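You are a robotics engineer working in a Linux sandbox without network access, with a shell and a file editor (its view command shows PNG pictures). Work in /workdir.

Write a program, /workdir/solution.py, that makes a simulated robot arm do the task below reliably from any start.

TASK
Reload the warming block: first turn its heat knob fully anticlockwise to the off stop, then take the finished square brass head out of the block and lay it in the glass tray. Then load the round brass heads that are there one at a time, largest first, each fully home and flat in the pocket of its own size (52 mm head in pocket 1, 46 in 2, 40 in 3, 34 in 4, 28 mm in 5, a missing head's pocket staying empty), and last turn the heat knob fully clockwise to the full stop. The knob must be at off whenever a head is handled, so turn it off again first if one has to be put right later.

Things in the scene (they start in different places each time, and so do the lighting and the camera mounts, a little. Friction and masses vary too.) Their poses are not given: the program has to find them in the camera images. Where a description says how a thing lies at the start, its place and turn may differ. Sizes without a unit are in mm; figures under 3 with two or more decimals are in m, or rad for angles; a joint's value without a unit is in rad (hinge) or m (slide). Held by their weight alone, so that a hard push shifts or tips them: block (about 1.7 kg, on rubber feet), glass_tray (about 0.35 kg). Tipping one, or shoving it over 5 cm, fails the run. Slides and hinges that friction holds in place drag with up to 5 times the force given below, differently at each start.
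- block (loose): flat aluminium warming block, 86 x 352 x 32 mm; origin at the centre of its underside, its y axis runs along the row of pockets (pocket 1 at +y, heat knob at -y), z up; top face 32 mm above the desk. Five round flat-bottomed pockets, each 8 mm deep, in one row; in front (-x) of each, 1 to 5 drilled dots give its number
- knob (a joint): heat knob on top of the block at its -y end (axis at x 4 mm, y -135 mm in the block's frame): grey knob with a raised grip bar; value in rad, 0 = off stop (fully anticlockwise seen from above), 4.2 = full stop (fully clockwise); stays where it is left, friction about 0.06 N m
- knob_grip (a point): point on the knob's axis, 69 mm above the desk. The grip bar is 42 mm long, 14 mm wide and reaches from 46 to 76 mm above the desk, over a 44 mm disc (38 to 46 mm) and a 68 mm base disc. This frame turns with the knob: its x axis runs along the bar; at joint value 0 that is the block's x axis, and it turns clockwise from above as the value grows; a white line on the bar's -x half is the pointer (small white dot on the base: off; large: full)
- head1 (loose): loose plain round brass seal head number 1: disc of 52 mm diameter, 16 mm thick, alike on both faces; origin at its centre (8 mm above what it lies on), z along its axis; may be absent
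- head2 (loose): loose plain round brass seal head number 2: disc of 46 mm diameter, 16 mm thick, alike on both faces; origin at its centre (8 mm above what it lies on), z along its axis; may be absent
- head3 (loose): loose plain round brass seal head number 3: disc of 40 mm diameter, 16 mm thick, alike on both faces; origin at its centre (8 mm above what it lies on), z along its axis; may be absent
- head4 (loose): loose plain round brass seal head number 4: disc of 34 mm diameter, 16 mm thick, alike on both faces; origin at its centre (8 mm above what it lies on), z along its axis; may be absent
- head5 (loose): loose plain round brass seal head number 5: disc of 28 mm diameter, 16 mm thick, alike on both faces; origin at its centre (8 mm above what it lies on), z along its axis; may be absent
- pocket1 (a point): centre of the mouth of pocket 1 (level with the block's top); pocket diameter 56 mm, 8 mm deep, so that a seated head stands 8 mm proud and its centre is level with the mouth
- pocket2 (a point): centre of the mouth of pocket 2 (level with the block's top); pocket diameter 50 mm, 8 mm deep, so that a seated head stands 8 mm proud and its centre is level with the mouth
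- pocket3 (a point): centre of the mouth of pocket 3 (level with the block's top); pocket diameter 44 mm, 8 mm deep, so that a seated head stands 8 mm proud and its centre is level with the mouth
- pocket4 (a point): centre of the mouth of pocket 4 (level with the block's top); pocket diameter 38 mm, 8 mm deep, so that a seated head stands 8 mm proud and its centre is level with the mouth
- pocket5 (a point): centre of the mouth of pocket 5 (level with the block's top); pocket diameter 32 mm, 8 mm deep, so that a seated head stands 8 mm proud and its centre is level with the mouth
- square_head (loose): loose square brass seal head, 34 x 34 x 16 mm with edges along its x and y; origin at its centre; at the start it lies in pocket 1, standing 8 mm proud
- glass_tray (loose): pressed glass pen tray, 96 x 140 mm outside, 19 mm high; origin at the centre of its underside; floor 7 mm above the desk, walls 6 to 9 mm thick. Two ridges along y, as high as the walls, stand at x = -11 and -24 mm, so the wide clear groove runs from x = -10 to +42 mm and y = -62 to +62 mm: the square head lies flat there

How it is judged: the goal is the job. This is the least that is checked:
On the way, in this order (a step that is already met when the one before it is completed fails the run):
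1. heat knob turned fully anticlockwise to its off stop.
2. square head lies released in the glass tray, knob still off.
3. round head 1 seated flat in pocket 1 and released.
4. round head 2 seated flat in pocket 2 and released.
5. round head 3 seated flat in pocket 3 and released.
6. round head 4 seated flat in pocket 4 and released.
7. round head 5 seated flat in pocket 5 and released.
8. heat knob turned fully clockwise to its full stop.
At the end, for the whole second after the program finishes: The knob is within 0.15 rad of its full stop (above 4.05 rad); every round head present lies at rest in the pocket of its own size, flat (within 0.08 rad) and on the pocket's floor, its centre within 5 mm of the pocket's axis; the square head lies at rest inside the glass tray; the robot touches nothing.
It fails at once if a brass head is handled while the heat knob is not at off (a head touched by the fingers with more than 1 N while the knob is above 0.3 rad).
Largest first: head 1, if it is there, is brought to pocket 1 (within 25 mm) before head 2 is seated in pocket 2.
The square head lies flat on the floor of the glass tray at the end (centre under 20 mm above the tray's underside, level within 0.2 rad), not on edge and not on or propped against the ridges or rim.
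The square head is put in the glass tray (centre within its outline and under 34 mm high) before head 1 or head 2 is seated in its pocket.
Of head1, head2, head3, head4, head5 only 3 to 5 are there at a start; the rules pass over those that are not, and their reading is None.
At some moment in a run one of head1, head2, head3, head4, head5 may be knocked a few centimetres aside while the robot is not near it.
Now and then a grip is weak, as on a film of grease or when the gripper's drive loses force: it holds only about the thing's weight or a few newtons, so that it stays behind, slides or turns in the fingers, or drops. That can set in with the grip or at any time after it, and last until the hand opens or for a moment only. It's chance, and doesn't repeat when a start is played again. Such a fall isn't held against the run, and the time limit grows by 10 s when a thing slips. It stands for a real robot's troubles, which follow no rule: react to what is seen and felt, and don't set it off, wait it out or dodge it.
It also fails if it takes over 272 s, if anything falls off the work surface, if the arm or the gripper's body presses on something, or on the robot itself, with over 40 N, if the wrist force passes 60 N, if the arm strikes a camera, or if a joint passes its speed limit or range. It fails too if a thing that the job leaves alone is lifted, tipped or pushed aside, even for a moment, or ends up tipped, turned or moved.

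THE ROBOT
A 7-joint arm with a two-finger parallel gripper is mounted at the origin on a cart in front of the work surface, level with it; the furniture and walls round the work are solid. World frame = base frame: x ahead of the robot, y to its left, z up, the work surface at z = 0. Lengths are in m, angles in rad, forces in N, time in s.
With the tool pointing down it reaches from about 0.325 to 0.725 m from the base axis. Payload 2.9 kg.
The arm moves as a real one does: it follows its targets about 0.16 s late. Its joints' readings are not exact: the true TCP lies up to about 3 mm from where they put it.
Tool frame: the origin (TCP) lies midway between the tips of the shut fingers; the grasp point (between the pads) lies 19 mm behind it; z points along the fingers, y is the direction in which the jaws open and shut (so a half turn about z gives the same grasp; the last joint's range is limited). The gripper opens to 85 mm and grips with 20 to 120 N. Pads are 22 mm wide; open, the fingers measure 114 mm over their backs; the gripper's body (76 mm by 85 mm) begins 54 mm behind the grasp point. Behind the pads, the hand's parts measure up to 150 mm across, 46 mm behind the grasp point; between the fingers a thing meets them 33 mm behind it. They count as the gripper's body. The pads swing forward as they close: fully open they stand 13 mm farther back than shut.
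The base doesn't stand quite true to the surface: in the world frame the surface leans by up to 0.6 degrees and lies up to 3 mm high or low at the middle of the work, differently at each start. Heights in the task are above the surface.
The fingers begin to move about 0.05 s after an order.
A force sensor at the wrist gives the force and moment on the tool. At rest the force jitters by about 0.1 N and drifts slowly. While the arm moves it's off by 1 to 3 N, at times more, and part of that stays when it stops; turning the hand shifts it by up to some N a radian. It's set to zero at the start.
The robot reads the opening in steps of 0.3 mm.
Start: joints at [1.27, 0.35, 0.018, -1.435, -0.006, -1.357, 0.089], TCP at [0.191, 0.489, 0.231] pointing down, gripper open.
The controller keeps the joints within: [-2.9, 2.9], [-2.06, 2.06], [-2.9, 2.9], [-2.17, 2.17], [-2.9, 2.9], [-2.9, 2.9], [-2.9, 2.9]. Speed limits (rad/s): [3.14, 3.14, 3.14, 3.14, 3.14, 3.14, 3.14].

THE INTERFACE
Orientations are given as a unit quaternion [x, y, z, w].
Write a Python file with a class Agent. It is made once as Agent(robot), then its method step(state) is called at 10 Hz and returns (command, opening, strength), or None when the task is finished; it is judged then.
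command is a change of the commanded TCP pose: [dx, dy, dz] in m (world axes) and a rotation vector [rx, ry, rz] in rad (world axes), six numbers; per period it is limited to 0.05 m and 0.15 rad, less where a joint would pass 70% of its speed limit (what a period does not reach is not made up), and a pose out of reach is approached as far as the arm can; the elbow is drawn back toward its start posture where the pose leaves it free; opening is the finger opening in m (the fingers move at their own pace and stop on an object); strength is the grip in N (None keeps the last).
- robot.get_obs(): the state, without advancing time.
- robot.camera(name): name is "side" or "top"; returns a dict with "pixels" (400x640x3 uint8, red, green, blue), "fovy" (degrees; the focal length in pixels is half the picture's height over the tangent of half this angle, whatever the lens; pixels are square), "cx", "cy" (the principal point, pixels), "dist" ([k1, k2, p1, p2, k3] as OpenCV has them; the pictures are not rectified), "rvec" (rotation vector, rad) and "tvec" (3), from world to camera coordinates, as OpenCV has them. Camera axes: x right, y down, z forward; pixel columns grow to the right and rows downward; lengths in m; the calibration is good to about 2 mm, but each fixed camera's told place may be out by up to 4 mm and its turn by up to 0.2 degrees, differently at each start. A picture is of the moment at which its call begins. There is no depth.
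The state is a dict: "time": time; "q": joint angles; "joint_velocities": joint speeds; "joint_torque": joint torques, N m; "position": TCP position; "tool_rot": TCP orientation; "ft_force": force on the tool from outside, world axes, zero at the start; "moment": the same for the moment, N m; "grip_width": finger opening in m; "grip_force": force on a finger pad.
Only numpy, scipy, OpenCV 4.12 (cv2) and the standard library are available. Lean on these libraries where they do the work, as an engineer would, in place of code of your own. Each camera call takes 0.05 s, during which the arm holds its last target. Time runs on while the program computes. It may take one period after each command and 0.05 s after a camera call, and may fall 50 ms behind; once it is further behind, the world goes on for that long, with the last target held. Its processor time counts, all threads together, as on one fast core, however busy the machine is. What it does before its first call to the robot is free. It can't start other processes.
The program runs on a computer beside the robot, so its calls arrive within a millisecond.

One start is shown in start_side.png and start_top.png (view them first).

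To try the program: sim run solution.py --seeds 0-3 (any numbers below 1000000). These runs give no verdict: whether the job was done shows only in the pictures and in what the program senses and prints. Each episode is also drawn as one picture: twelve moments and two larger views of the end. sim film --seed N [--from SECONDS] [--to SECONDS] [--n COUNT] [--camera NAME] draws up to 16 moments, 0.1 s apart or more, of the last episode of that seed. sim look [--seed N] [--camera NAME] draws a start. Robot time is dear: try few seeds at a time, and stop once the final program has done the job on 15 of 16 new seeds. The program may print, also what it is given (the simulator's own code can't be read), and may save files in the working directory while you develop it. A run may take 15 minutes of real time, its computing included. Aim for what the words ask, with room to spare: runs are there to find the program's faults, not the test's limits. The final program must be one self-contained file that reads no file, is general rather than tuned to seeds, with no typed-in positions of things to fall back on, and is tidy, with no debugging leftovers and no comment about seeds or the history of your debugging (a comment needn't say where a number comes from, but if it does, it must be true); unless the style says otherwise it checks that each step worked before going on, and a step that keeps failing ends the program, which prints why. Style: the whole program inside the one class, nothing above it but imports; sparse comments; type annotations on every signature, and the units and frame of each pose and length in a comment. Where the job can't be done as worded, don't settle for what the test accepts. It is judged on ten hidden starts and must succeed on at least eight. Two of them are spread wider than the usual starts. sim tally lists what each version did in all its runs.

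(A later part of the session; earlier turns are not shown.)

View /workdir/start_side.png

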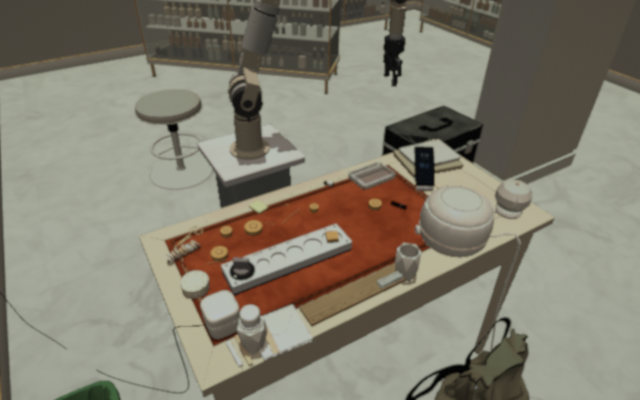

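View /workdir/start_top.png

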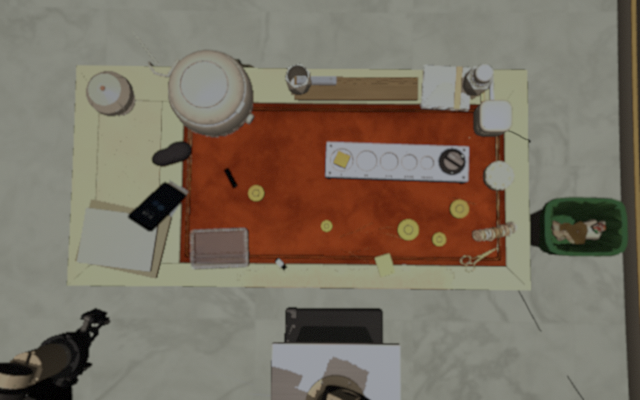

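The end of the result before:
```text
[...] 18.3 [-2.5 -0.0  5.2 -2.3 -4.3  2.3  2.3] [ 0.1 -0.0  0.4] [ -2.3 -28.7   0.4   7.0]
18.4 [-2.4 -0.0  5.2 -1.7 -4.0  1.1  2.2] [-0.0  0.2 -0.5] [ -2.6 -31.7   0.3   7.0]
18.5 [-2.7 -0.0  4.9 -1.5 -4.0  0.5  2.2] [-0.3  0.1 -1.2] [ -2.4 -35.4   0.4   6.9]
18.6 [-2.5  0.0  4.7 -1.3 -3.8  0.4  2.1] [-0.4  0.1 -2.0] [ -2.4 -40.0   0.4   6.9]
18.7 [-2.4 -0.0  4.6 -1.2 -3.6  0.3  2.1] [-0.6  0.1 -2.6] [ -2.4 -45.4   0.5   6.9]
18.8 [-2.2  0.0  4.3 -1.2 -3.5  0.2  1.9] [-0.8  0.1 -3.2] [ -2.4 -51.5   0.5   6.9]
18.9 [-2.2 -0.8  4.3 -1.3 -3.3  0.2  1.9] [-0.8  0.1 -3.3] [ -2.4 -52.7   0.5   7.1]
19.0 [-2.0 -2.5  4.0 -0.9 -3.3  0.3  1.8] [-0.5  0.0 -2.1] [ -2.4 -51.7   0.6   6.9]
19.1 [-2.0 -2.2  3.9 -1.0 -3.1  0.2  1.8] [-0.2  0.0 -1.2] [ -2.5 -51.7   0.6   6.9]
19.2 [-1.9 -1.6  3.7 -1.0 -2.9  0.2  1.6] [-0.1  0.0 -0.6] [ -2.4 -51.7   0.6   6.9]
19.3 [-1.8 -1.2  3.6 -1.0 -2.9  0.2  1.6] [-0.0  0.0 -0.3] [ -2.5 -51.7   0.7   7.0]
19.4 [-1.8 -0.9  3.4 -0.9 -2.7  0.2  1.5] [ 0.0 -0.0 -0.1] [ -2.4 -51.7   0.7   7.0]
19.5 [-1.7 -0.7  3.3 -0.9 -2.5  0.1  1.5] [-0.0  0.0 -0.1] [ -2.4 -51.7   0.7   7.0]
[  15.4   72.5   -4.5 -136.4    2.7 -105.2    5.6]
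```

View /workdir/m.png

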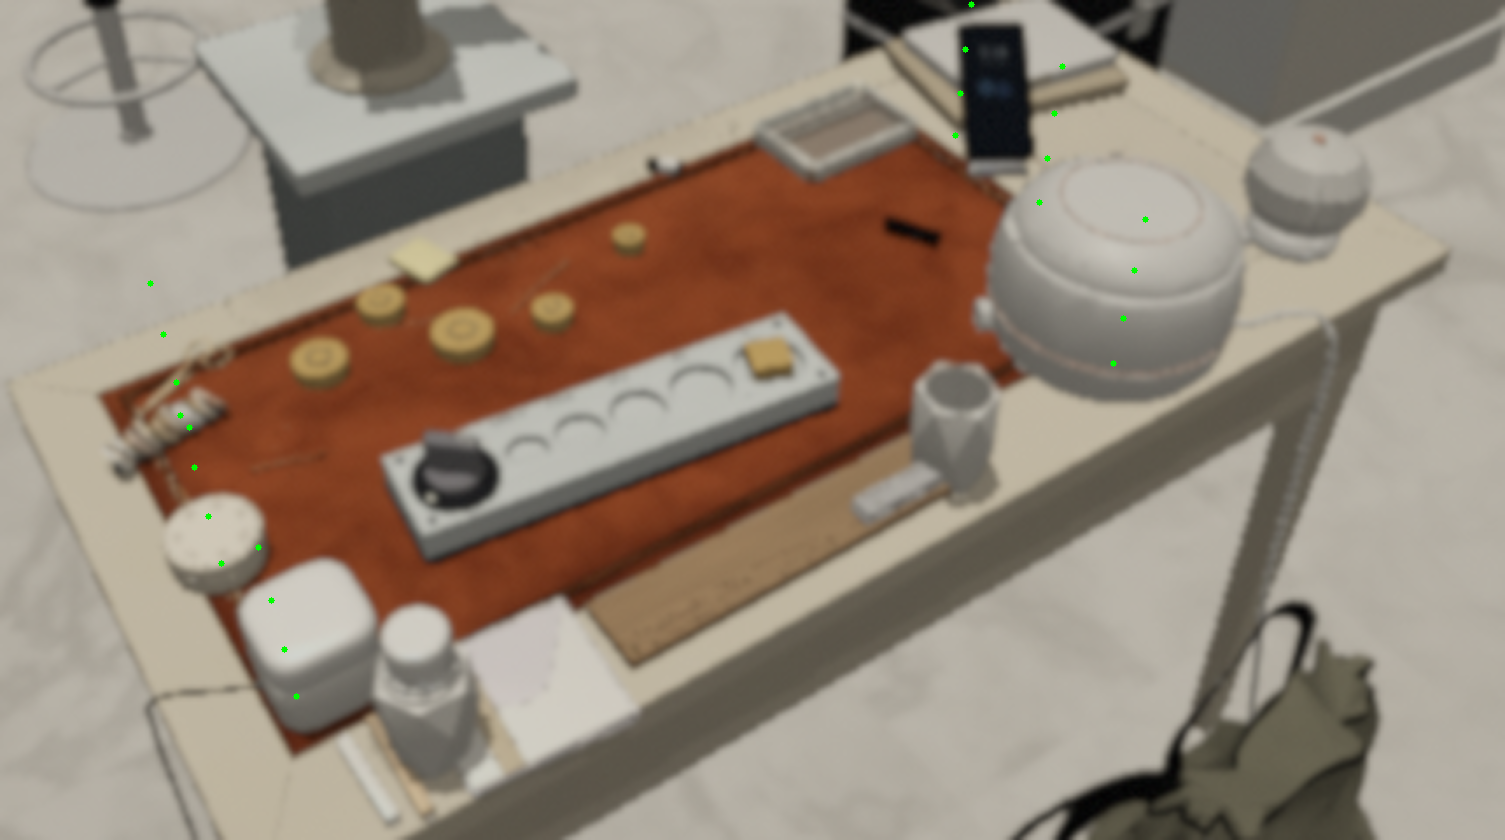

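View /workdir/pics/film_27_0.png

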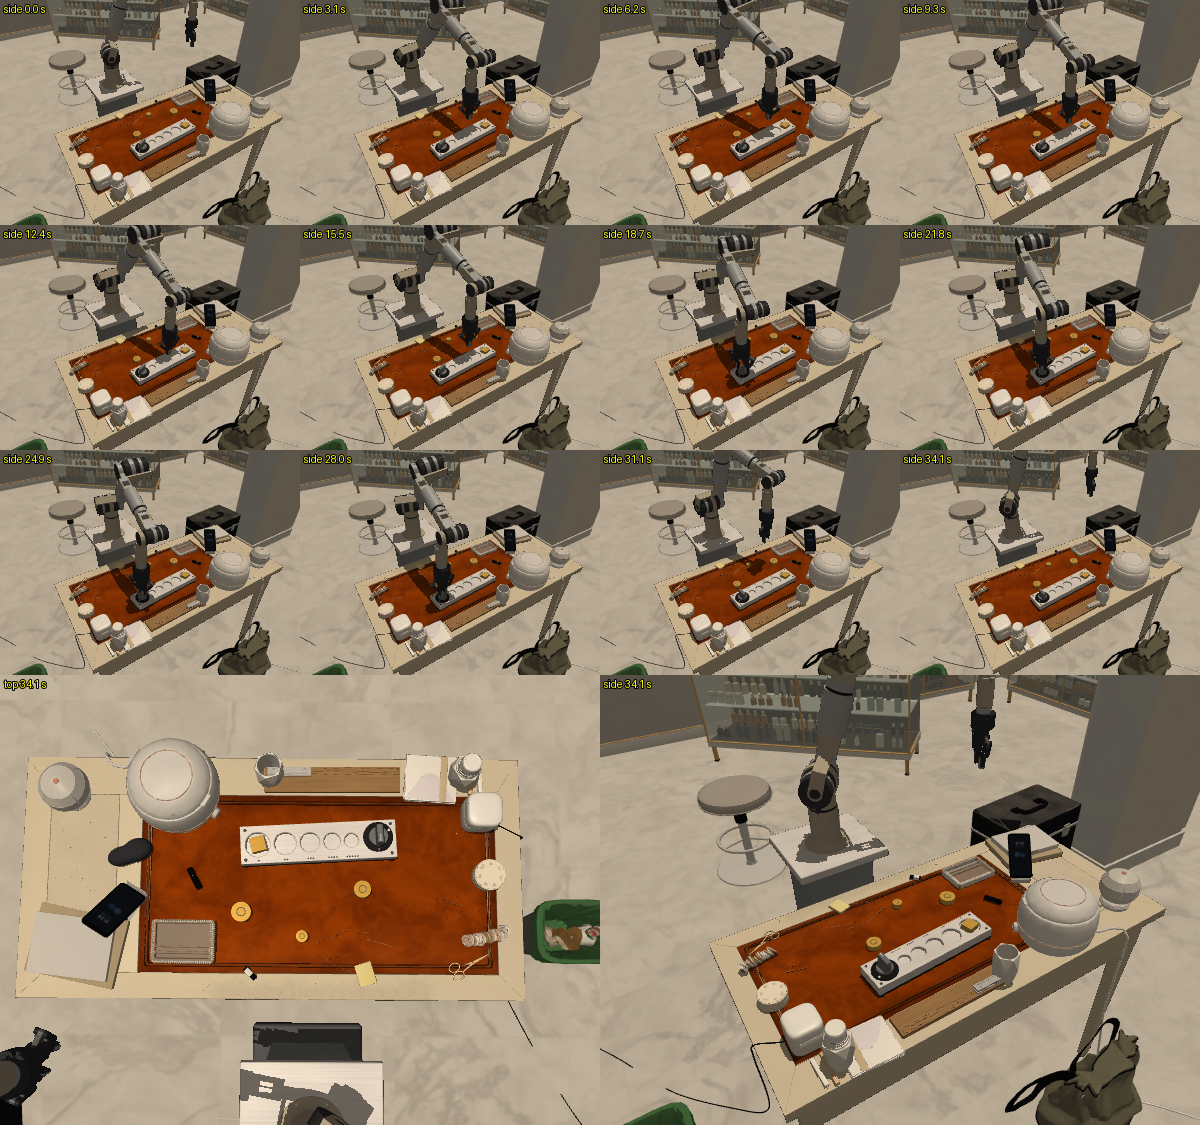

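```bash
cd /workdir; cat > part_head.py <<'E'
from collections.abc import Callable, Generator
from typing import Any

import cv2
import numpy as np
from scipy.ndimage import map_coordinates
from scipy.optimize import least_squares, linear_sum_assignment, nnls


class Agent:
    """Reloads the warming block: look, do the first thing still to be done, check it, look again.

    Lengths are in m, angles in rad, forces in N, moments in N m. A planar pose is (x, y, yaw).
    Picture frame: the world as the top camera's calibration has it, heights taken from the desk.
    Arm frame: the world as the joints' readings have it. The map between them is learnt by touch.
    The tool always points down; its yaw is that of its x axis, and the jaws close across it.
    """

    class Retry(Exception):
        """A step went wrong and can be tried again after a fresh look."""

    Motion = Generator[None, None, Any]  # yields once per control period

    DT = 0.1  # s
    START = np.array([0.191, 0.489, 0.231])  # m, arm frame: TCP at the start, clear of the top camera's view
    WORK = np.array([0.5, 0.0, 0.0])  # planar pose, picture frame: middle of the area searched
    TRAVEL = 0.12  # m, arm frame: TCP height for travel, above the knob
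    SENSOR = 0.197  # m, tool frame: the force sensor lies this far behind the TCP

    BLOCK_HALF = (0.043, 0.176)  # m, block frame
    BLOCK_TOP = 0.032  # m above the desk
    POCKET_Y = {1: 0.137, 2: 0.075, 3: 0.019, 4: -0.031, 5: -0.075}  # m, block frame, at x = 0
    POCKET_DEPTH = 0.008  # m
    KNOB = np.array([0.004, -0.135])  # m, block frame
    KNOB_GRIP = 0.056  # m above the desk: finger tips on the bar
    KNOB_FULL = 4.2  # rad
    TRAY_HALF = (0.048, 0.070)  # m, tray frame
    TRAY_FLOOR = 0.007  # m above the desk
    GROOVE_X = 0.016  # m, tray frame: middle of the wide groove

    SQUARE = 0  # the square head's number; the round ones are 1 to 5
    SIZE = {0: 0.034, 1: 0.052, 2: 0.046, 3: 0.040, 4: 0.034, 5: 0.028}  # m
    THICK = 0.016  # m
    BITE = 0.0068  # m: how far the finger tips reach down a head's side
    TRIES = 6

    def __init__(self, robot: Any) -> None:
        self.robot = robot
        self.state: dict = {}
        self.pos = self.START.copy()  # m, arm frame: where the TCP should be
        self.yaw = 0.0
        self.trim = np.zeros(3)  # m, arm frame: added to the command to cancel a lasting error
        self.sent = np.zeros(4)  # arm frame: x, y, z and yaw commanded so far
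        self.opening = 0.0  # m
        self.strength = 20.0
        self.holding: float | None = None  # m: width of the head in the hand

        self.cam: dict = {}
        self.image = np.zeros(0)
        self.white = np.ones(3, np.float32)
        self.block = np.zeros(3)  # planar pose, picture frame
        self.tray = np.zeros(3)  # planar pose, picture frame
        self.heads: dict[int, dict | None] = {}  # outline of each head there is, None while it is out of sight
        self.home: set[int] = set()  # heads felt to lie where they belong
        self.knob_stop: float | None = None  # the stop at which the knob was left

        self.ties: list[tuple[np.ndarray, float]] = []  # linear equations for the warp
        self.warp = np.zeros(6)  # m: affine correction from picture frame to arm frame
        self.desk: list[np.ndarray] = []  # m, arm frame: points of the desk, from touches on heads
        self.job = self.run()

    def step(self, state: dict) -> tuple[list[float], float, float] | None:
        self.state = state
        try:
            next(self.job)
        except StopIteration:
            return None
        except RuntimeError as reason:
            print(f"Stopped: {reason}")
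            return None
        change = np.append(self.pos + self.trim, self.yaw) - self.sent
        change[:3] *= min(1.0, 0.049 / max(np.linalg.norm(change[:3]), 1e-9))
        change[3] = np.clip(change[3], -0.145, 0.145)
        self.sent += change
        return [*change[:3], 0.0, 0.0, change[3]], self.opening, self.strength

    # ---------------------------------------------------------------- the job

    def run(self) -> Motion:
        self.yaw = self.tool_yaw()
        self.sent = np.append(self.pos, self.yaw)
        self.survey()
        tries: dict[str, int] = {}
        trouble = ""
        while True:
            number = min(set(self.heads) - self.home, default=None)
            stop = self.KNOB_FULL if number is None else 0.0
            if self.knob_stop != stop:
                name, action = f"turning the knob to {'full' if stop else 'off'}", self.turn_knob(stop)
            elif number is not None:
                name, action = f"moving {f'head {number}' if number else 'the square head'}", self.move_head(number)
            else:
                print("Done: square head in the tray, round heads seated, knob at full.")
                return
            tries[name] = tries.get(name, 0) + 1
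            if tries[name] > self.TRIES:
                raise RuntimeError(f"{name} keeps failing: {trouble}")
            try:
                yield from action
            except self.Retry as reason:
                trouble = str(reason)
                print(f"{self.state['time']:.1f} s, {name}: {trouble}")
                yield from self.recover()

    def recover(self) -> Motion:
        self.pos = self.tcp() + (0, 0, 0.002)
        holding, self.holding = self.holding, None
        try:
            if holding and self.state["grip_width"] > holding - 0.003:
                yield from self.touch(0.0, speed=0.025)
            yield from self.release()
            yield from self.look()
        except self.Retry as reason:
            raise RuntimeError(f"can't get clear: {reason}") from reason

    def turn_knob(self, stop: float) -> Motion:
        way = -1.0 if stop else 1.0  # sense in which the tool's yaw runs
        self.knob_stop = None
        value = self.read_knob()
        bar = self.block[2] - value
        centre = self.to_arm(self.place(self.block, self.KNOB))
        level = self.desk_z(centre)
        azimuth = np.arctan2(centre[1], centre[0])
        track: list[np.ndarray] = []
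        for _ in range(3):
            need = abs(value - stop) + 0.3
            yaw = max(self.like_yaws(bar, centre),
                      key=lambda a: min(2.6 - way * (a - azimuth), need) - 0.05 * abs(a - self.yaw))
            self.opening, self.strength = 0.044, 40.0
            yield from self.move([*centre, level + (0.095 if track else self.TRAVEL)], yaw)
            yield from self.move([*centre, level + 0.088], speed=0.15)
            yield from self.settle(0.002)
            yield from self.lower(level + self.KNOB_GRIP, 0.04)
            yield from self.settle(0.002)
            at_stop = yield from self.twist(way, self.block[2] - stop, track)
            bar, centre = self.tool_yaw(), self.tcp()[:2]
            value = np.clip(value - (bar - yaw), 0, self.KNOB_FULL)
            self.opening = 0.044
            yield from self.wait(0.3)
            yield from self.move([*centre, level + 0.095], speed=0.15)
            if at_stop:
                break
        else:
            raise self.Retry("no stop was felt")
        yield from self.look()
        if abs(self.wrap(self.read_knob() - stop, np.pi)) > 0.2:
            raise self.Retry("the knob isn't seen at its stop")
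        self.knob_stop = stop
        axis = self.place(self.block, self.KNOB)
        for part in np.array_split(np.array(track), min(5, len(track))):
            x, y, yaw = part[len(part) // 2]
            across = self.turn(yaw)[:, 1]
            self.learn(across @ self.basis(axis), across @ ((x, y) - axis))

    def twist(self, way: float, stop_yaw: float, track: list[np.ndarray]) -> Motion:
        """Grip the bar and turn, giving way to side forces. True at the stop, False at the wrist's limit."""
        zero = yield from self.average(3)
        anchor = self.pos.copy()

        def give_way() -> float:
            force = self.wrench()[:3] - zero[:3]
            excess = force - np.clip(force, -1.2, 1.2)
            self.pos = anchor + np.clip(self.pos + 1e-4 * excess - anchor, (-0.014, -0.014, -0.002), (0.014, 0.014, 0.004))
            return float(np.linalg.norm(force[:2]))

        gripped = 0
        for _ in range(60):
            side_force = give_way()
            if side_force < 3.5:
                self.opening = max(self.opening - 0.002, 0.0)
            gripped += self.state["grip_force"] > 12
            if gripped >= (3 if side_force < 3.5 else 15):
                break
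            yield
        self.opening = 0.0
        if abs(self.state["grip_width"] - 0.014) > 0.003:
            raise self.Retry("the bar isn't held")

        drag = 0.3
        torques: list[float] = []
        for _ in range(150):
            give_way()
            torque = -way * (self.wrench()[5] - zero[5])
            short = self.wrap(way * (stop_yaw - self.tool_yaw()), np.pi)  # the bar looks alike every half turn
            if torque > drag + 0.25:
                if abs(short) > 0.15:
                    raise self.Retry("the knob jams away from its stop")
                self.yaw = self.tool_yaw()
                yield from self.wait(0.2)
                return True
            if self.state["grip_width"] > 0.018:
                raise self.Retry("the bar forced the fingers open")
            torques.append(torque)
            if len(torques) > 8:
                drag = float(np.clip(np.median(torques[3:]), 0.0, 0.4))
            if not track or abs(self.tool_yaw() - track[-1][2]) > 0.05:
                track.append(np.append(self.tcp()[:2], self.tool_yaw()))
            if -way * self.state["q"][6] + abs(self.yaw - self.tool_yaw()) > 2.7:
                for _ in range(4):
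                    yield
                    give_way()
                return False
            ahead = (way * (stop_yaw - self.yaw) + 0.18) % np.pi - 0.18
            self.yaw += way * min(np.clip(0.4 * (ahead - 0.03), 0.015, 0.1), 0.02 * len(torques))
            yield
        raise self.Retry("the knob doesn't turn")

    def move_head(self, number: int) -> Motion:
        head = self.heads[number]
        if head is None:
            yield from self.wait(0.5)
            raise self.Retry("it is out of sight")
        grip = yield from self.pick(number, head)
        if number == self.SQUARE:
            target = self.place(self.tray, (self.GROOVE_X, -0.008 * np.sign(self.tray[1])))
            floor, yaw = self.TRAY_FLOOR, self.tray[2]
        else:
            target = self.pocket(number)
            floor, yaw = self.BLOCK_TOP - self.POCKET_DEPTH, self.clear_yaw(number, target, self.block[2] + np.pi / 2)
        yaw = self.like_yaws(yaw, target)[0]
        spot = self.to_arm(target) - self.turn(yaw)[:, 0] * grip["off_centre"]
        level = self.desk_z(spot)
        yield from self.carry(spot, yaw, grip["hang"])
        rest = level + floor + grip["hang"]  # m, arm frame: TCP height with the head on the floor
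        if number == self.SQUARE:
            yield from self.move([*spot, rest + 0.02], speed=0.15)
            yield from self.settle(0.0015)
            yield from self.touch(rest - 0.012)
        else:
            yield from self.insert(spot, rest, grip["hang"])
        yield from self.wait(0.2)
        left = np.append(self.tcp()[:2], self.tool_yaw())
        placed_top = self.tcp()[2] - grip["hang"] + self.THICK
        yield from self.release()

        # Tap the head's top: one that rests on an edge stands too high.
        yield from self.move([*left[:2], level + floor + self.THICK + 0.016], speed=0.12)
        self.opening = 0.0
        yield from self.wait(0.4)
        top = yield from self.touch(level + floor + self.THICK - 0.009)
        proud = top - (level + floor + self.THICK)
        if number == self.SQUARE:
            flat = proud < 0.003 or (proud < 0.007 and abs(top - placed_top) < 0.002)
        else:
            flat = proud < 0.003
        if not flat:
            raise self.Retry(f"it stands {proud * 1e3:.0f} mm too high")
        self.desk.append(np.append(left[:2], level + proud))
        self.home.add(number)
        yield from self.look()
        if number not in self.home:
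            raise self.Retry("it isn't seen in its place")

        # The head lay midway between the pads, and kept its place along them.
        seen, (along, across), picked = self.heads[number]["xy"], self.turn(left[2]).T, grip["pose"]
        self.learn(across @ self.basis(seen), across @ (left[:2] - seen))
        first = self.turn(picked[2])[:, 0]
        self.learn(along @ self.basis(seen) - first @ self.basis(head["xy"]),
                   along @ (left[:2] - seen) - first @ (picked[:2] - head["xy"]))

    def pick(self, number: int, head: dict) -> Motion:
        """Feel for the head's top, then grip its upper half. Returns how it sits in the hand (m, tool frame)."""
        size, spot = self.SIZE[number], self.to_arm(head["xy"])
        level = self.desk_z(spot)
        prefer = self.tray[2] if self.in_tray(head["xy"]) else self.block[2] + np.pi / 2
        yaw = self.like_yaws(self.clear_yaw(number, head["xy"], prefer, head["yaw"]), spot)[0]
        self.opening, self.strength = 0.0, 50.0
        yield from self.move([*spot, self.TRAVEL], yaw)
        on_desk = head["top"] == self.THICK and head["plain"]
        yield from self.move([*spot, level + head["top"] + (0.011 if on_desk else 0.022)], speed=0.18)
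        yield from self.settle(0.002)
        top = yield from self.touch(level + head["top"] - 0.011)
        if not self.desk:
            self.desk.append(np.append(spot, top - head["top"]))
        yield from self.move([*spot, top + 0.003], speed=0.05)
        self.opening = size + 0.014
        yield from self.wait(0.4)
        yield from self.settle(0.0015)
        height = top - self.BITE - self.swing(size)
        yield from self.lower(height, 0.025)
        yield from self.settle(0.001, axes=[2])
        self.opening = 0.0
        yield from self.wait(0.2)
        tcp, yaw = self.tcp(), self.tool_yaw()
        yield from self.wait(0.2)
        width = self.state["grip_width"]
        if not -0.0025 < width - size < 0.004:
            raise self.Retry(f"the fingers closed to {width * 1e3:.0f} mm")
        self.holding = width
        return {"pose": np.append(tcp[:2], yaw), "off_centre": self.turn(yaw)[:, 0] @ (spot - tcp[:2]),
                "hang": tcp[2] - (top - self.THICK)}

    def carry(self, spot: np.ndarray, yaw: float, hang: float) -> Motion:
        """Carry the head to above spot (arm frame), low unless the knob is near the way."""
        start = self.pos[:2].copy()
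        knob = self.to_arm(self.place(self.block, self.KNOB))
        near_knob = np.linalg.norm(np.linspace(start, spot, 40) - knob, axis=1).min() < 0.075
        height = self.desk_z(spot) + hang + (0.092 if near_knob else 0.062)
        yield from self.move([*start, height], speed=0.12)
        yield from self.move([*spot, height], yaw, speed=0.25, straight=True)

    def insert(self, spot: np.ndarray, rest: float, hang: float) -> Motion:
        """Lower the head into its pocket; where it lands on the rim, step away from the point of contact."""
        rim = rest + self.POCKET_DEPTH
        yield from self.move([*spot, rim + 0.006], speed=0.12)
        stride, last = 0.0025, np.zeros(2)
        for _ in range(7):
            yield from self.settle(0.0007)
            zero = yield from self.average(2)
            height = yield from self.touch(rest - 0.008, ease=False)
            if height < rim - 0.004:
                break
            fx, fy, fz, mx, my, _ = (yield from self.average(3)) - zero
            lever = self.SENSOR + hang
            contact = np.array([-my - lever * fx, mx - lever * fy]) / max(fz, 1.0)
            away = -contact / np.linalg.norm(contact)
            if away @ last < -0.5:
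                stride = max(0.6 * stride, 0.0012)
            spot, last = self.tcp()[:2] + stride * away, away
            yield from self.move([*self.pos[:2], height + 0.004], speed=0.05)
            yield from self.move([*spot, height + 0.003], speed=0.05)
        else:
            yield from self.touch(rest - 0.008)
        self.pos[2] = self.tcp()[2]

E
cat > part_motion.py <<'E'
    # ---------------------------------------------------------------- motion

    def tcp(self) -> np.ndarray:
        return np.array(self.state["position"], float)

    def tool_yaw(self) -> float:
        x, y = self.state["tool_rot"][:2]
        return self.yaw + self.wrap(2 * np.arctan2(y, x) - self.yaw, 2 * np.pi)

    def wrench(self) -> np.ndarray:
        return np.concatenate([self.state["ft_force"], self.state["moment"]])

    def like_yaws(self, yaw: float, xy: np.ndarray) -> list[float]:
        """Yaws of the same grasp that the wrist can take at xy, nearest first."""
        azimuth = np.arctan2(xy[1], xy[0])
        yaws = [a for a in yaw + np.pi * np.arange(-3, 4) if abs(a - azimuth) < 2.4]
        return sorted(yaws, key=lambda a: abs(a - self.yaw))

    @staticmethod
    def swing(width: float) -> float:
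        """How far (m) the finger tips stand behind the TCP at an opening."""
        return 0.0572 - np.sqrt(0.0575 ** 2 - (width / 2 - 0.0057) ** 2)

    def tick(self) -> Motion:
        yield
        if self.holding and self.state["grip_width"] < self.holding - 0.004:
            raise self.Retry("it slipped from the fingers")

    def wait(self, seconds: float) -> Motion:
        for _ in range(round(seconds / self.DT)):
            yield from self.tick()

    def average(self, periods: int) -> Motion:
        total = np.zeros(6)
        for _ in range(periods):
            yield from self.tick()
            total += self.wrench()
        return total / periods

    def move(self, goal: list[float] | np.ndarray, yaw: float | None = None, speed: float = 0.42,
             straight: bool = False) -> Motion:
        """Move the TCP to goal (m, arm frame), on an arc round the base unless told to go straight."""
        ends = np.array([[*self.pos, self.yaw], [*goal, self.yaw if yaw is None else yaw]])
        path = np.linspace(*ends, 50)
        if straight:
            path[1:-1, :2] *= np.maximum(1.0, 0.37 / np.linalg.norm(path[1:-1, :2], axis=1, keepdims=True))
        else:
            radius = np.linspace(*np.hypot(ends[:, 0], ends[:, 1]), 50)
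            azimuth = np.linspace(*np.arctan2(ends[:, 1], ends[:, 0]), 50)
            path[:, 0], path[:, 1] = radius * np.cos(azimuth), radius * np.sin(azimuth)
        length = np.linalg.norm(np.diff(path[:, :3], axis=0), axis=1).sum()
        periods = max(1, int(np.ceil(max(length / speed, abs(ends[1, 3] - ends[0, 3]) / 1.3) / self.DT)))
        pace = np.convolve(np.ones(periods), np.ones(int(np.clip(periods // 2, 1, 5))))
        zero = self.wrench()[:3]
        for share in np.cumsum(pace) / pace.sum():
            pose = np.array([np.interp(share, np.linspace(0, 1, 50), column) for column in path.T])
            self.pos, self.yaw = pose[:3], float(pose[3])
            yield from self.tick()
            force = self.wrench()[:3]
            if min(np.linalg.norm(force - zero), np.linalg.norm(force)) > 20:
                raise self.Retry("the hand ran into something")

    def settle(self, tolerance: float, axes: list[int] | None = None) -> Motion:
        """Wait until the TCP stays within tolerance (m) of its goal, by default in x and y."""
        axes = axes or [0, 1]
        close = 0
        for period in range(30):
            error = (self.pos - self.tcp())[axes]
            close = close + 1 if np.linalg.norm(error) < tolerance else 0
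            if close >= 2:
                return
            if period >= 10:
                self.trim[axes] += 0.15 * error
            yield from self.tick()
        if np.linalg.norm(error) > 0.004:
            raise self.Retry("the arm doesn't reach its goal")

    def lower(self, height: float, speed: float) -> Motion:
        """Go down to height (m, arm frame), where nothing should be in the way."""
        zero = self.wrench()[2]
        while self.pos[2] > height or self.tcp()[2] > height + 0.005:
            if self.pos[2] <= height:
                self.trim[2] -= 0.0001
            self.pos[2] = max(height, self.pos[2] - speed * self.DT)
            yield from self.tick()
            if self.wrench()[2] - zero > 5:
                raise self.Retry("a finger landed on something")

    def touch(self, lowest: float, speed: float = 0.012, ease: bool = True) -> Motion:
        """Go down until something is felt, and return the TCP's height there (m, arm frame)."""
        free = [self.wrench()[2]]
        while self.wrench()[2] - np.median(free[-12:]) < 2.5:
            if self.tcp()[2] < lowest or self.pos[2] < lowest - 0.01:
                raise self.Retry("nothing was felt where it should be")
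            free.append(self.wrench()[2])
            self.pos[2] -= speed * self.DT
            yield from self.tick()
        height = float(self.tcp()[2])
        self.pos[2] = height if ease else max(self.pos[2], height - 0.002)
        return height

    def release(self) -> Motion:
        self.holding = None
        self.opening = min(self.state["grip_width"] + 0.009, 0.085)
        yield from self.wait(0.3)

    def look(self) -> Motion:
        yield from self.move([*self.pos[:2], max(self.pos[2], self.TRAVEL - 0.01)], speed=0.2)
        yield from self.move(self.START, np.pi / 2)
        yield from self.wait(0.1)
        self.shoot()
        self.block = self.fit_block(self.block)
        self.match_heads()
        self.home = {number for number in self.home if self.seen_home(number)}

    # ---------------------------------------------------------------- geometry

    @staticmethod
    def turn(angle: float) -> np.ndarray:
        return np.array([[np.cos(angle), -np.sin(angle)], [np.sin(angle), np.cos(angle)]])

    @staticmethod
    def wrap(angle: float, period: float) -> float:
        return (angle + period / 2) % period - period / 2

    def place(self, pose: np.ndarray, point: np.ndarray | tuple[float, float]) -> np.ndarray:
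        return pose[:2] + np.asarray(point) @ self.turn(pose[2]).T

    def local(self, pose: np.ndarray, point: np.ndarray) -> np.ndarray:
        return (point - pose[:2]) @ self.turn(pose[2])

    def pocket(self, number: int) -> np.ndarray:
        return self.place(self.block, (0.0, self.POCKET_Y[number]))

    def on_block(self, xy: np.ndarray) -> bool:
        return bool(np.all(np.abs(self.local(self.block, xy)) < self.BLOCK_HALF))

    def in_tray(self, xy: np.ndarray) -> bool:
        return bool(np.all(np.abs(self.local(self.tray, xy)) < self.TRAY_HALF))

    def basis(self, xy: np.ndarray) -> np.ndarray:
        return np.kron(np.eye(2), [1.0, *(xy - self.WORK[:2]) / 0.3])

    def to_arm(self, xy: np.ndarray) -> np.ndarray:
        return xy + self.basis(xy) @ self.warp

    def learn(self, row: np.ndarray, value: float) -> None:
        """Add the equation row @ warp = value (m) and refit the warp."""
        self.ties.append((row, value))
        rows, values = (np.array(column) for column in zip(*self.ties))
        spread = np.tile([0.006, 0.0013, 0.0013], 2)
        self.warp = least_squares(lambda w: np.append((rows @ w - values) / 0.0007, w / spread), self.warp,
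                                  loss="soft_l1", x_scale=spread).x

    def desk_z(self, xy: np.ndarray) -> float:
        """Height of the desk (m, arm frame): that of the nearest touch."""
        return float(min(self.desk, key=lambda p: np.linalg.norm(p[:2] - xy))[2]) if self.desk else 0.0

    # ---------------------------------------------------------------- the scene

    def survey(self) -> None:
        self.shoot()
        self.block = self.find_block()
        self.tray = self.find_tray()
        self.match_heads()
        if self.SQUARE not in self.heads or len(self.heads) < 4:
            raise RuntimeError("the square head and at least three round ones should be seen")

    def match_heads(self) -> None:
        """Give each known head the outline that suits it best; a clean outline left over is a new head."""
        def misfit(number: int, outline: dict) -> float:
            size, square = (0.0368, 0.115) if number == self.SQUARE else (self.SIZE[number] - 0.0006, 0.0)
            return abs(outline["size"] - size) + 0.05 * abs(outline["square"] - square) + outline["rough"]

        outlines, numbers = self.find_brass(), list(self.heads)
        costs = np.array([[misfit(n, o) for o in outlines] for n in numbers]).reshape(len(numbers), len(outlines))
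        pairs = dict(zip(*linear_sum_assignment(np.minimum(costs, 0.012))))
        self.heads = {n: outlines[pairs[i]] if i in pairs and costs[i, pairs[i]] < 0.012 else None
                      for i, n in enumerate(numbers)}
        for outline in outlines:
            number = min(self.SIZE, key=lambda n: misfit(n, outline))
            taken = any(outline is head for head in self.heads.values())
            if not taken and number not in self.heads and misfit(number, outline) < 0.0035:
                self.heads[number] = outline

    def seen_home(self, number: int) -> bool:
        head = self.heads[number]
        if head is None:
            return False
        if number == self.SQUARE:
            return bool(np.all(np.abs(self.local(self.tray, head["xy"]) - (self.GROOVE_X, 0)) < (0.0105, 0.046)))
        return bool(np.linalg.norm(head["xy"] - self.pocket(number)) < 0.0038)

    def clutter(self, xy: np.ndarray, half: float, step: float) -> np.ndarray:
        """Mask round xy (picture frame) of all that is neither the red mat nor the desk's plain border."""
        view = self.rectify(self.WORK, 0.008, (0.4, 0.6), step)
        mat = (view[..., 1] < 0.33 * view[..., 0]) & (view[..., 2] < 0.2 * view[..., 0])
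        contour = max(cv2.findContours(mat.astype(np.uint8), cv2.RETR_EXTERNAL, cv2.CHAIN_APPROX_SIMPLE)[0],
                      key=cv2.contourArea)
        outside = np.ones(mat.shape, np.uint8)
        cv2.fillConvexPoly(outside, np.round(cv2.boxPoints(cv2.minAreaRect(contour))).astype(np.int32), 0)
        beyond = cv2.distanceTransform(outside, cv2.DIST_L2, 3) * step
        within = cv2.distanceTransform(1 - outside, cv2.DIST_L2, 3) * step
        border = np.median(view[(beyond > 0.006) & (beyond < 0.03)], axis=0)
        odd = np.abs(np.log(view / border)).max(axis=-1) > 0.4
        mask = ((within > 0.005) & ~mat) | ((beyond > 0.005) & odd)
        middle = (xy - self.WORK[:2]) / step + np.array(mask.shape) // 2
        side = 2 * round(half / step) + 1
        return cv2.getRectSubPix(mask.astype(np.float32), (side, side), (float(middle[1]), float(middle[0]))) > 0.5

    def clear_yaw(self, number: int, xy: np.ndarray, prefer: float, square_yaw: float = 0.0) -> float:
        """Tool yaw for a head at xy (picture frame) that leaves the fingers and the hand the most room."""
        step, half, radius = 0.002, 0.09, self.SIZE[number] / 2
        grid = np.moveaxis(np.mgrid[-45:46, -45:46] * step, 0, -1)
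        own = 0.026 if number == self.SQUARE else radius
        block = np.all(np.abs(self.local(self.block, grid + xy)) < np.add(self.BLOCK_HALF, 0.008), axis=-1)
        things = self.clutter(xy, half, step) & (np.linalg.norm(grid, axis=-1) > own + 0.006)
        low = things & ~block if self.on_block(xy) else things.copy()
        high = things & ~block
        for other, head in self.heads.items():
            if other != number and head is not None:
                distance = np.linalg.norm(grid + xy - head["xy"], axis=-1) - head["size"] / 2
                low |= distance < 0
                high &= distance > 0.006
        knob = np.linalg.norm(grid + xy - self.place(self.block, self.KNOB), axis=-1)
        low |= knob < 0.034
        high |= knob < 0.022

        def cost(yaw: float) -> float:
            along, across = np.abs(np.moveaxis(grid @ self.turn(yaw), -1, 0))
            finger = np.hypot(np.maximum(along - 0.011, 0), np.maximum(np.abs(across - radius - 0.011) - 0.011, 0))
            room = finger[low].min(initial=0.01)
            hand = ((along < 0.025) & (across < radius + 0.047)) | ((along < 0.043) & (across < 0.048))
            return (1 - room / 0.01 + 4 * np.mean(low[finger == 0]) + 4 * np.mean(high[hand])
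                    + 0.12 * abs(self.wrap(yaw - prefer, np.pi)))

        if number == self.SQUARE:
            return min((square_yaw, square_yaw + np.pi / 2), key=cost)
        return min(prefer + np.arange(24) * np.pi / 24, key=cost)

E
python3 - <<'E'
s=open('/workdir/part_vision.py').read()
s=s.replace("        self.dbg = score\n","")
s=s.replace('''        return {"xy": centre, "top": z, "size": 2 * fit[0], "square": np.hypot(*fit[3:]) / fit[0],
                "yaw": np.arctan2(fit[4], fit[3]) / 4 + np.pi / 4, "rough": np.mean(np.abs(waves @ fit - edge)), "face": face}''',
'''        rough = np.percentile(np.abs(waves @ fit - edge), 70)
        return {"xy": centre, "top": z, "size": 2 * fit[0], "square": np.hypot(*fit[3:]) / fit[0],
                "yaw": np.arctan2(fit[4], fit[3]) / 4 + np.pi / 4, "rough": rough, "plain": rough < 0.0008}''')
s=s.replace("(0.32, 0.56), step)","(0.3, 0.48), step)")
s=s.replace('''            top = z + self.support(xy + (eye[:2] - xy) * 0.024 / eye[2], z)
''','''            top = z + self.TRAY_FLOOR * self.in_tray(xy)
            if self.on_block(xy + (eye[:2] - xy) * 0.024 / eye[2]):
                top = self.BLOCK_TOP - self.POCKET_DEPTH + self.THICK
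''')
open('/workdir/part_vision.py','w').write(s.rstrip()+"\n")
E
cat part_head.py part_motion.py part_vision.py > solution.py; rm part_*.py
cat > dbg_tail.py <<'E'

import pickle, time as _t
Base = Agent
class Agent(Base):
    def __init__(s, r):
        super().__init__(r); s.log=[]; s.pics=[]; s.id=_t.time_ns()
    def where(s):
        g=s.job; n=[]
        while g is not None and hasattr(g,'gi_code'):
            n.append(g.gi_code.co_name); g=g.gi_yieldfrom
        return '/'.join(x for x in n[1:] if x!='tick')
    def step(s, st):
        out=super().step(st)
        s.log.append(dict(st,cmd=s.pos.copy(),yaw=s.yaw,tag=s.where(),open=s.opening,trim=s.trim.copy()))
        if out is None:
            pickle.dump(s.log,open(f'/workdir/logs/{s.id}.pkl','wb')); pickle.dump(s.pics,open(f'/workdir/logs/{s.id}.pics','wb'))
            print('log',s.id,'warp',(s.warp*1e3).round(1),'trim',(s.trim*1e3).round(1))
        return out
    def shoot(s):
        super().shoot(); s.pics.append((s.state['time'],s.cam))
    def match_heads(s):
        super().match_heads()
        o=[]
        for n,h in sorted(s.heads.items()):
            if h is None: o.append(f'{n}:None')
            elif n in s.home: o.append(f"{n}:home{((s.local(s.block,h['xy'])-(0,s.POCKET_Y[n]) if n else s.local(s.tray,h['xy']))*1e3).round(1)}")
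            else: o.append(f"{n}:{(h['xy']*1e3).round().astype(int)}")
        print(f"{s.state['time']:.1f} blk {(s.block*1e3).round(1)} k{s.read_knob():.2f}" if not s.home or s.knob_stop is None else f"{s.state['time']:.1f} blk {(s.block*1e3).round(1)}",' '.join(o))
    def learn(s,row,v):
        s.inn=getattr(s,'inn',[])+[round((v-row@s.warp)*1e3,1)]; super().learn(row,v)
    def insert(s,spot,rest,hang):
        t=s.state['time']; s.tt=[]
        yield from super().insert(spot,rest,hang)
        print(f"   insert {s.state['time']-t:.1f}s hang {hang*1e3:.1f} touches",[((p-[*spot,rest])*1e3).round(1).tolist() for p in s.tt],'inn',[float(x) for x in s.inn]); s.inn=[]
    def touch(s,*a,**k):
        h=yield from super().touch(*a,**k)
        s.tt=getattr(s,'tt',[])+[s.tcp()]
        return h
    def release(s):
        yield from super().release()
E
mkdir -p logs; cat solution.py dbg_tail.py > dbg.py
cat > off.py <<'E'
from vt import *
import time
from solution import Agent
class R:
    def __init__(s,d): s.d=d
    def camera(s,n): return s.d[n][0]
T=[]
for s in range(24):
    v=Agent(R(load(s))); v.survey()
    im=np.clip(v.rectify(v.WORK,.016,(.26,.46),.002)**.45*200,0,255).astype(np.uint8).copy()
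    m=v.clutter(v.WORK[:2],.46,.002)[100:361]; im[m,2]=255
    t=time.process_time()
    for n,h in v.heads.items():
        L=[(h['xy'],v.clear_yaw(n,h['xy'],v.block[2]+np.pi/2,h['yaw']))]
        if n: L.append((v.pocket(n),v.clear_yaw(n,v.pocket(n),v.block[2]+np.pi/2)))
        for xy,y in L:
          for sg in (1,-1):
            r=v.SIZE[n]/2
            P=v.place(np.append(xy,y),np.array([[-.011,sg*(r+.007)],[.011,sg*(r+.007)],[.011,sg*(r+.021)],[-.011,sg*(r+.021)]]))
            cv2.polylines(im,[np.round((P-v.WORK[:2])/.002+[130,230])[:,::-1].astype(np.int32)],True,(0,255,0))
    print(s,sorted(v.heads),round(time.process_time()-t,2),max(round(h['rough']*1e3,2) for h in v.heads.values()))
    T.append(im[::-1,::-1])
cv2.imwrite('m2.png',np.vstack([np.hstack(T[i:i+4]) for i in range(0,24,4)])[...,::-1])
E
OMP_NUM_THREADS=1 python3 off.py
```

View /workdir/m2.png

```text
0 [0, 2, 3, 5] 0.3 0.61
1 [0, 1, 2, 5] 0.25 0.65
2 [0, 1, 2, 3, 4] 0.33 0.45
3 [0, 2, 3, 5] 0.28 0.56
4 [0, 1, 2, 4, 5] 0.39 0.54
5 [0, 1, 2, 4] 0.27 0.53
6 [0, 1, 2, 3, 4, 5] 0.39 0.57
7 [0, 2, 3, 4, 5] 0.29 0.51
8 [0, 2, 3, 5] 0.24 0.46
9 [0, 1, 2, 3, 4] 0.33 0.48
10 [0, 2, 3, 4, 5] 0.31 0.62
11 [0, 1, 2, 3, 4, 5] 0.49 0.52
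12 [0, 1, 2, 3, 4, 5] 0.51 0.55
13 [0, 1, 2, 3, 4, 5] 0.48 0.4
14 [0, 1, 2, 3, 5] 0.4 0.47
15 [0, 1, 2, 3, 4] 0.36 0.52
16 [0, 2, 3, 4] 0.28 0.49
17 [0, 1, 3, 4, 5] 0.41 0.52
18 [0, 1, 3, 4] 0.28 0.67
19 [0, 2, 3, 4] 0.29 0.57
20 [0, 3, 4, 5] 0.31 0.64
21 [0, 1, 2, 3, 4, 5] 0.41 0.51
22 [0, 1, 3, 5] 0.26 0.47
23 [0, 1, 2, 5] 0.25 0.5
```

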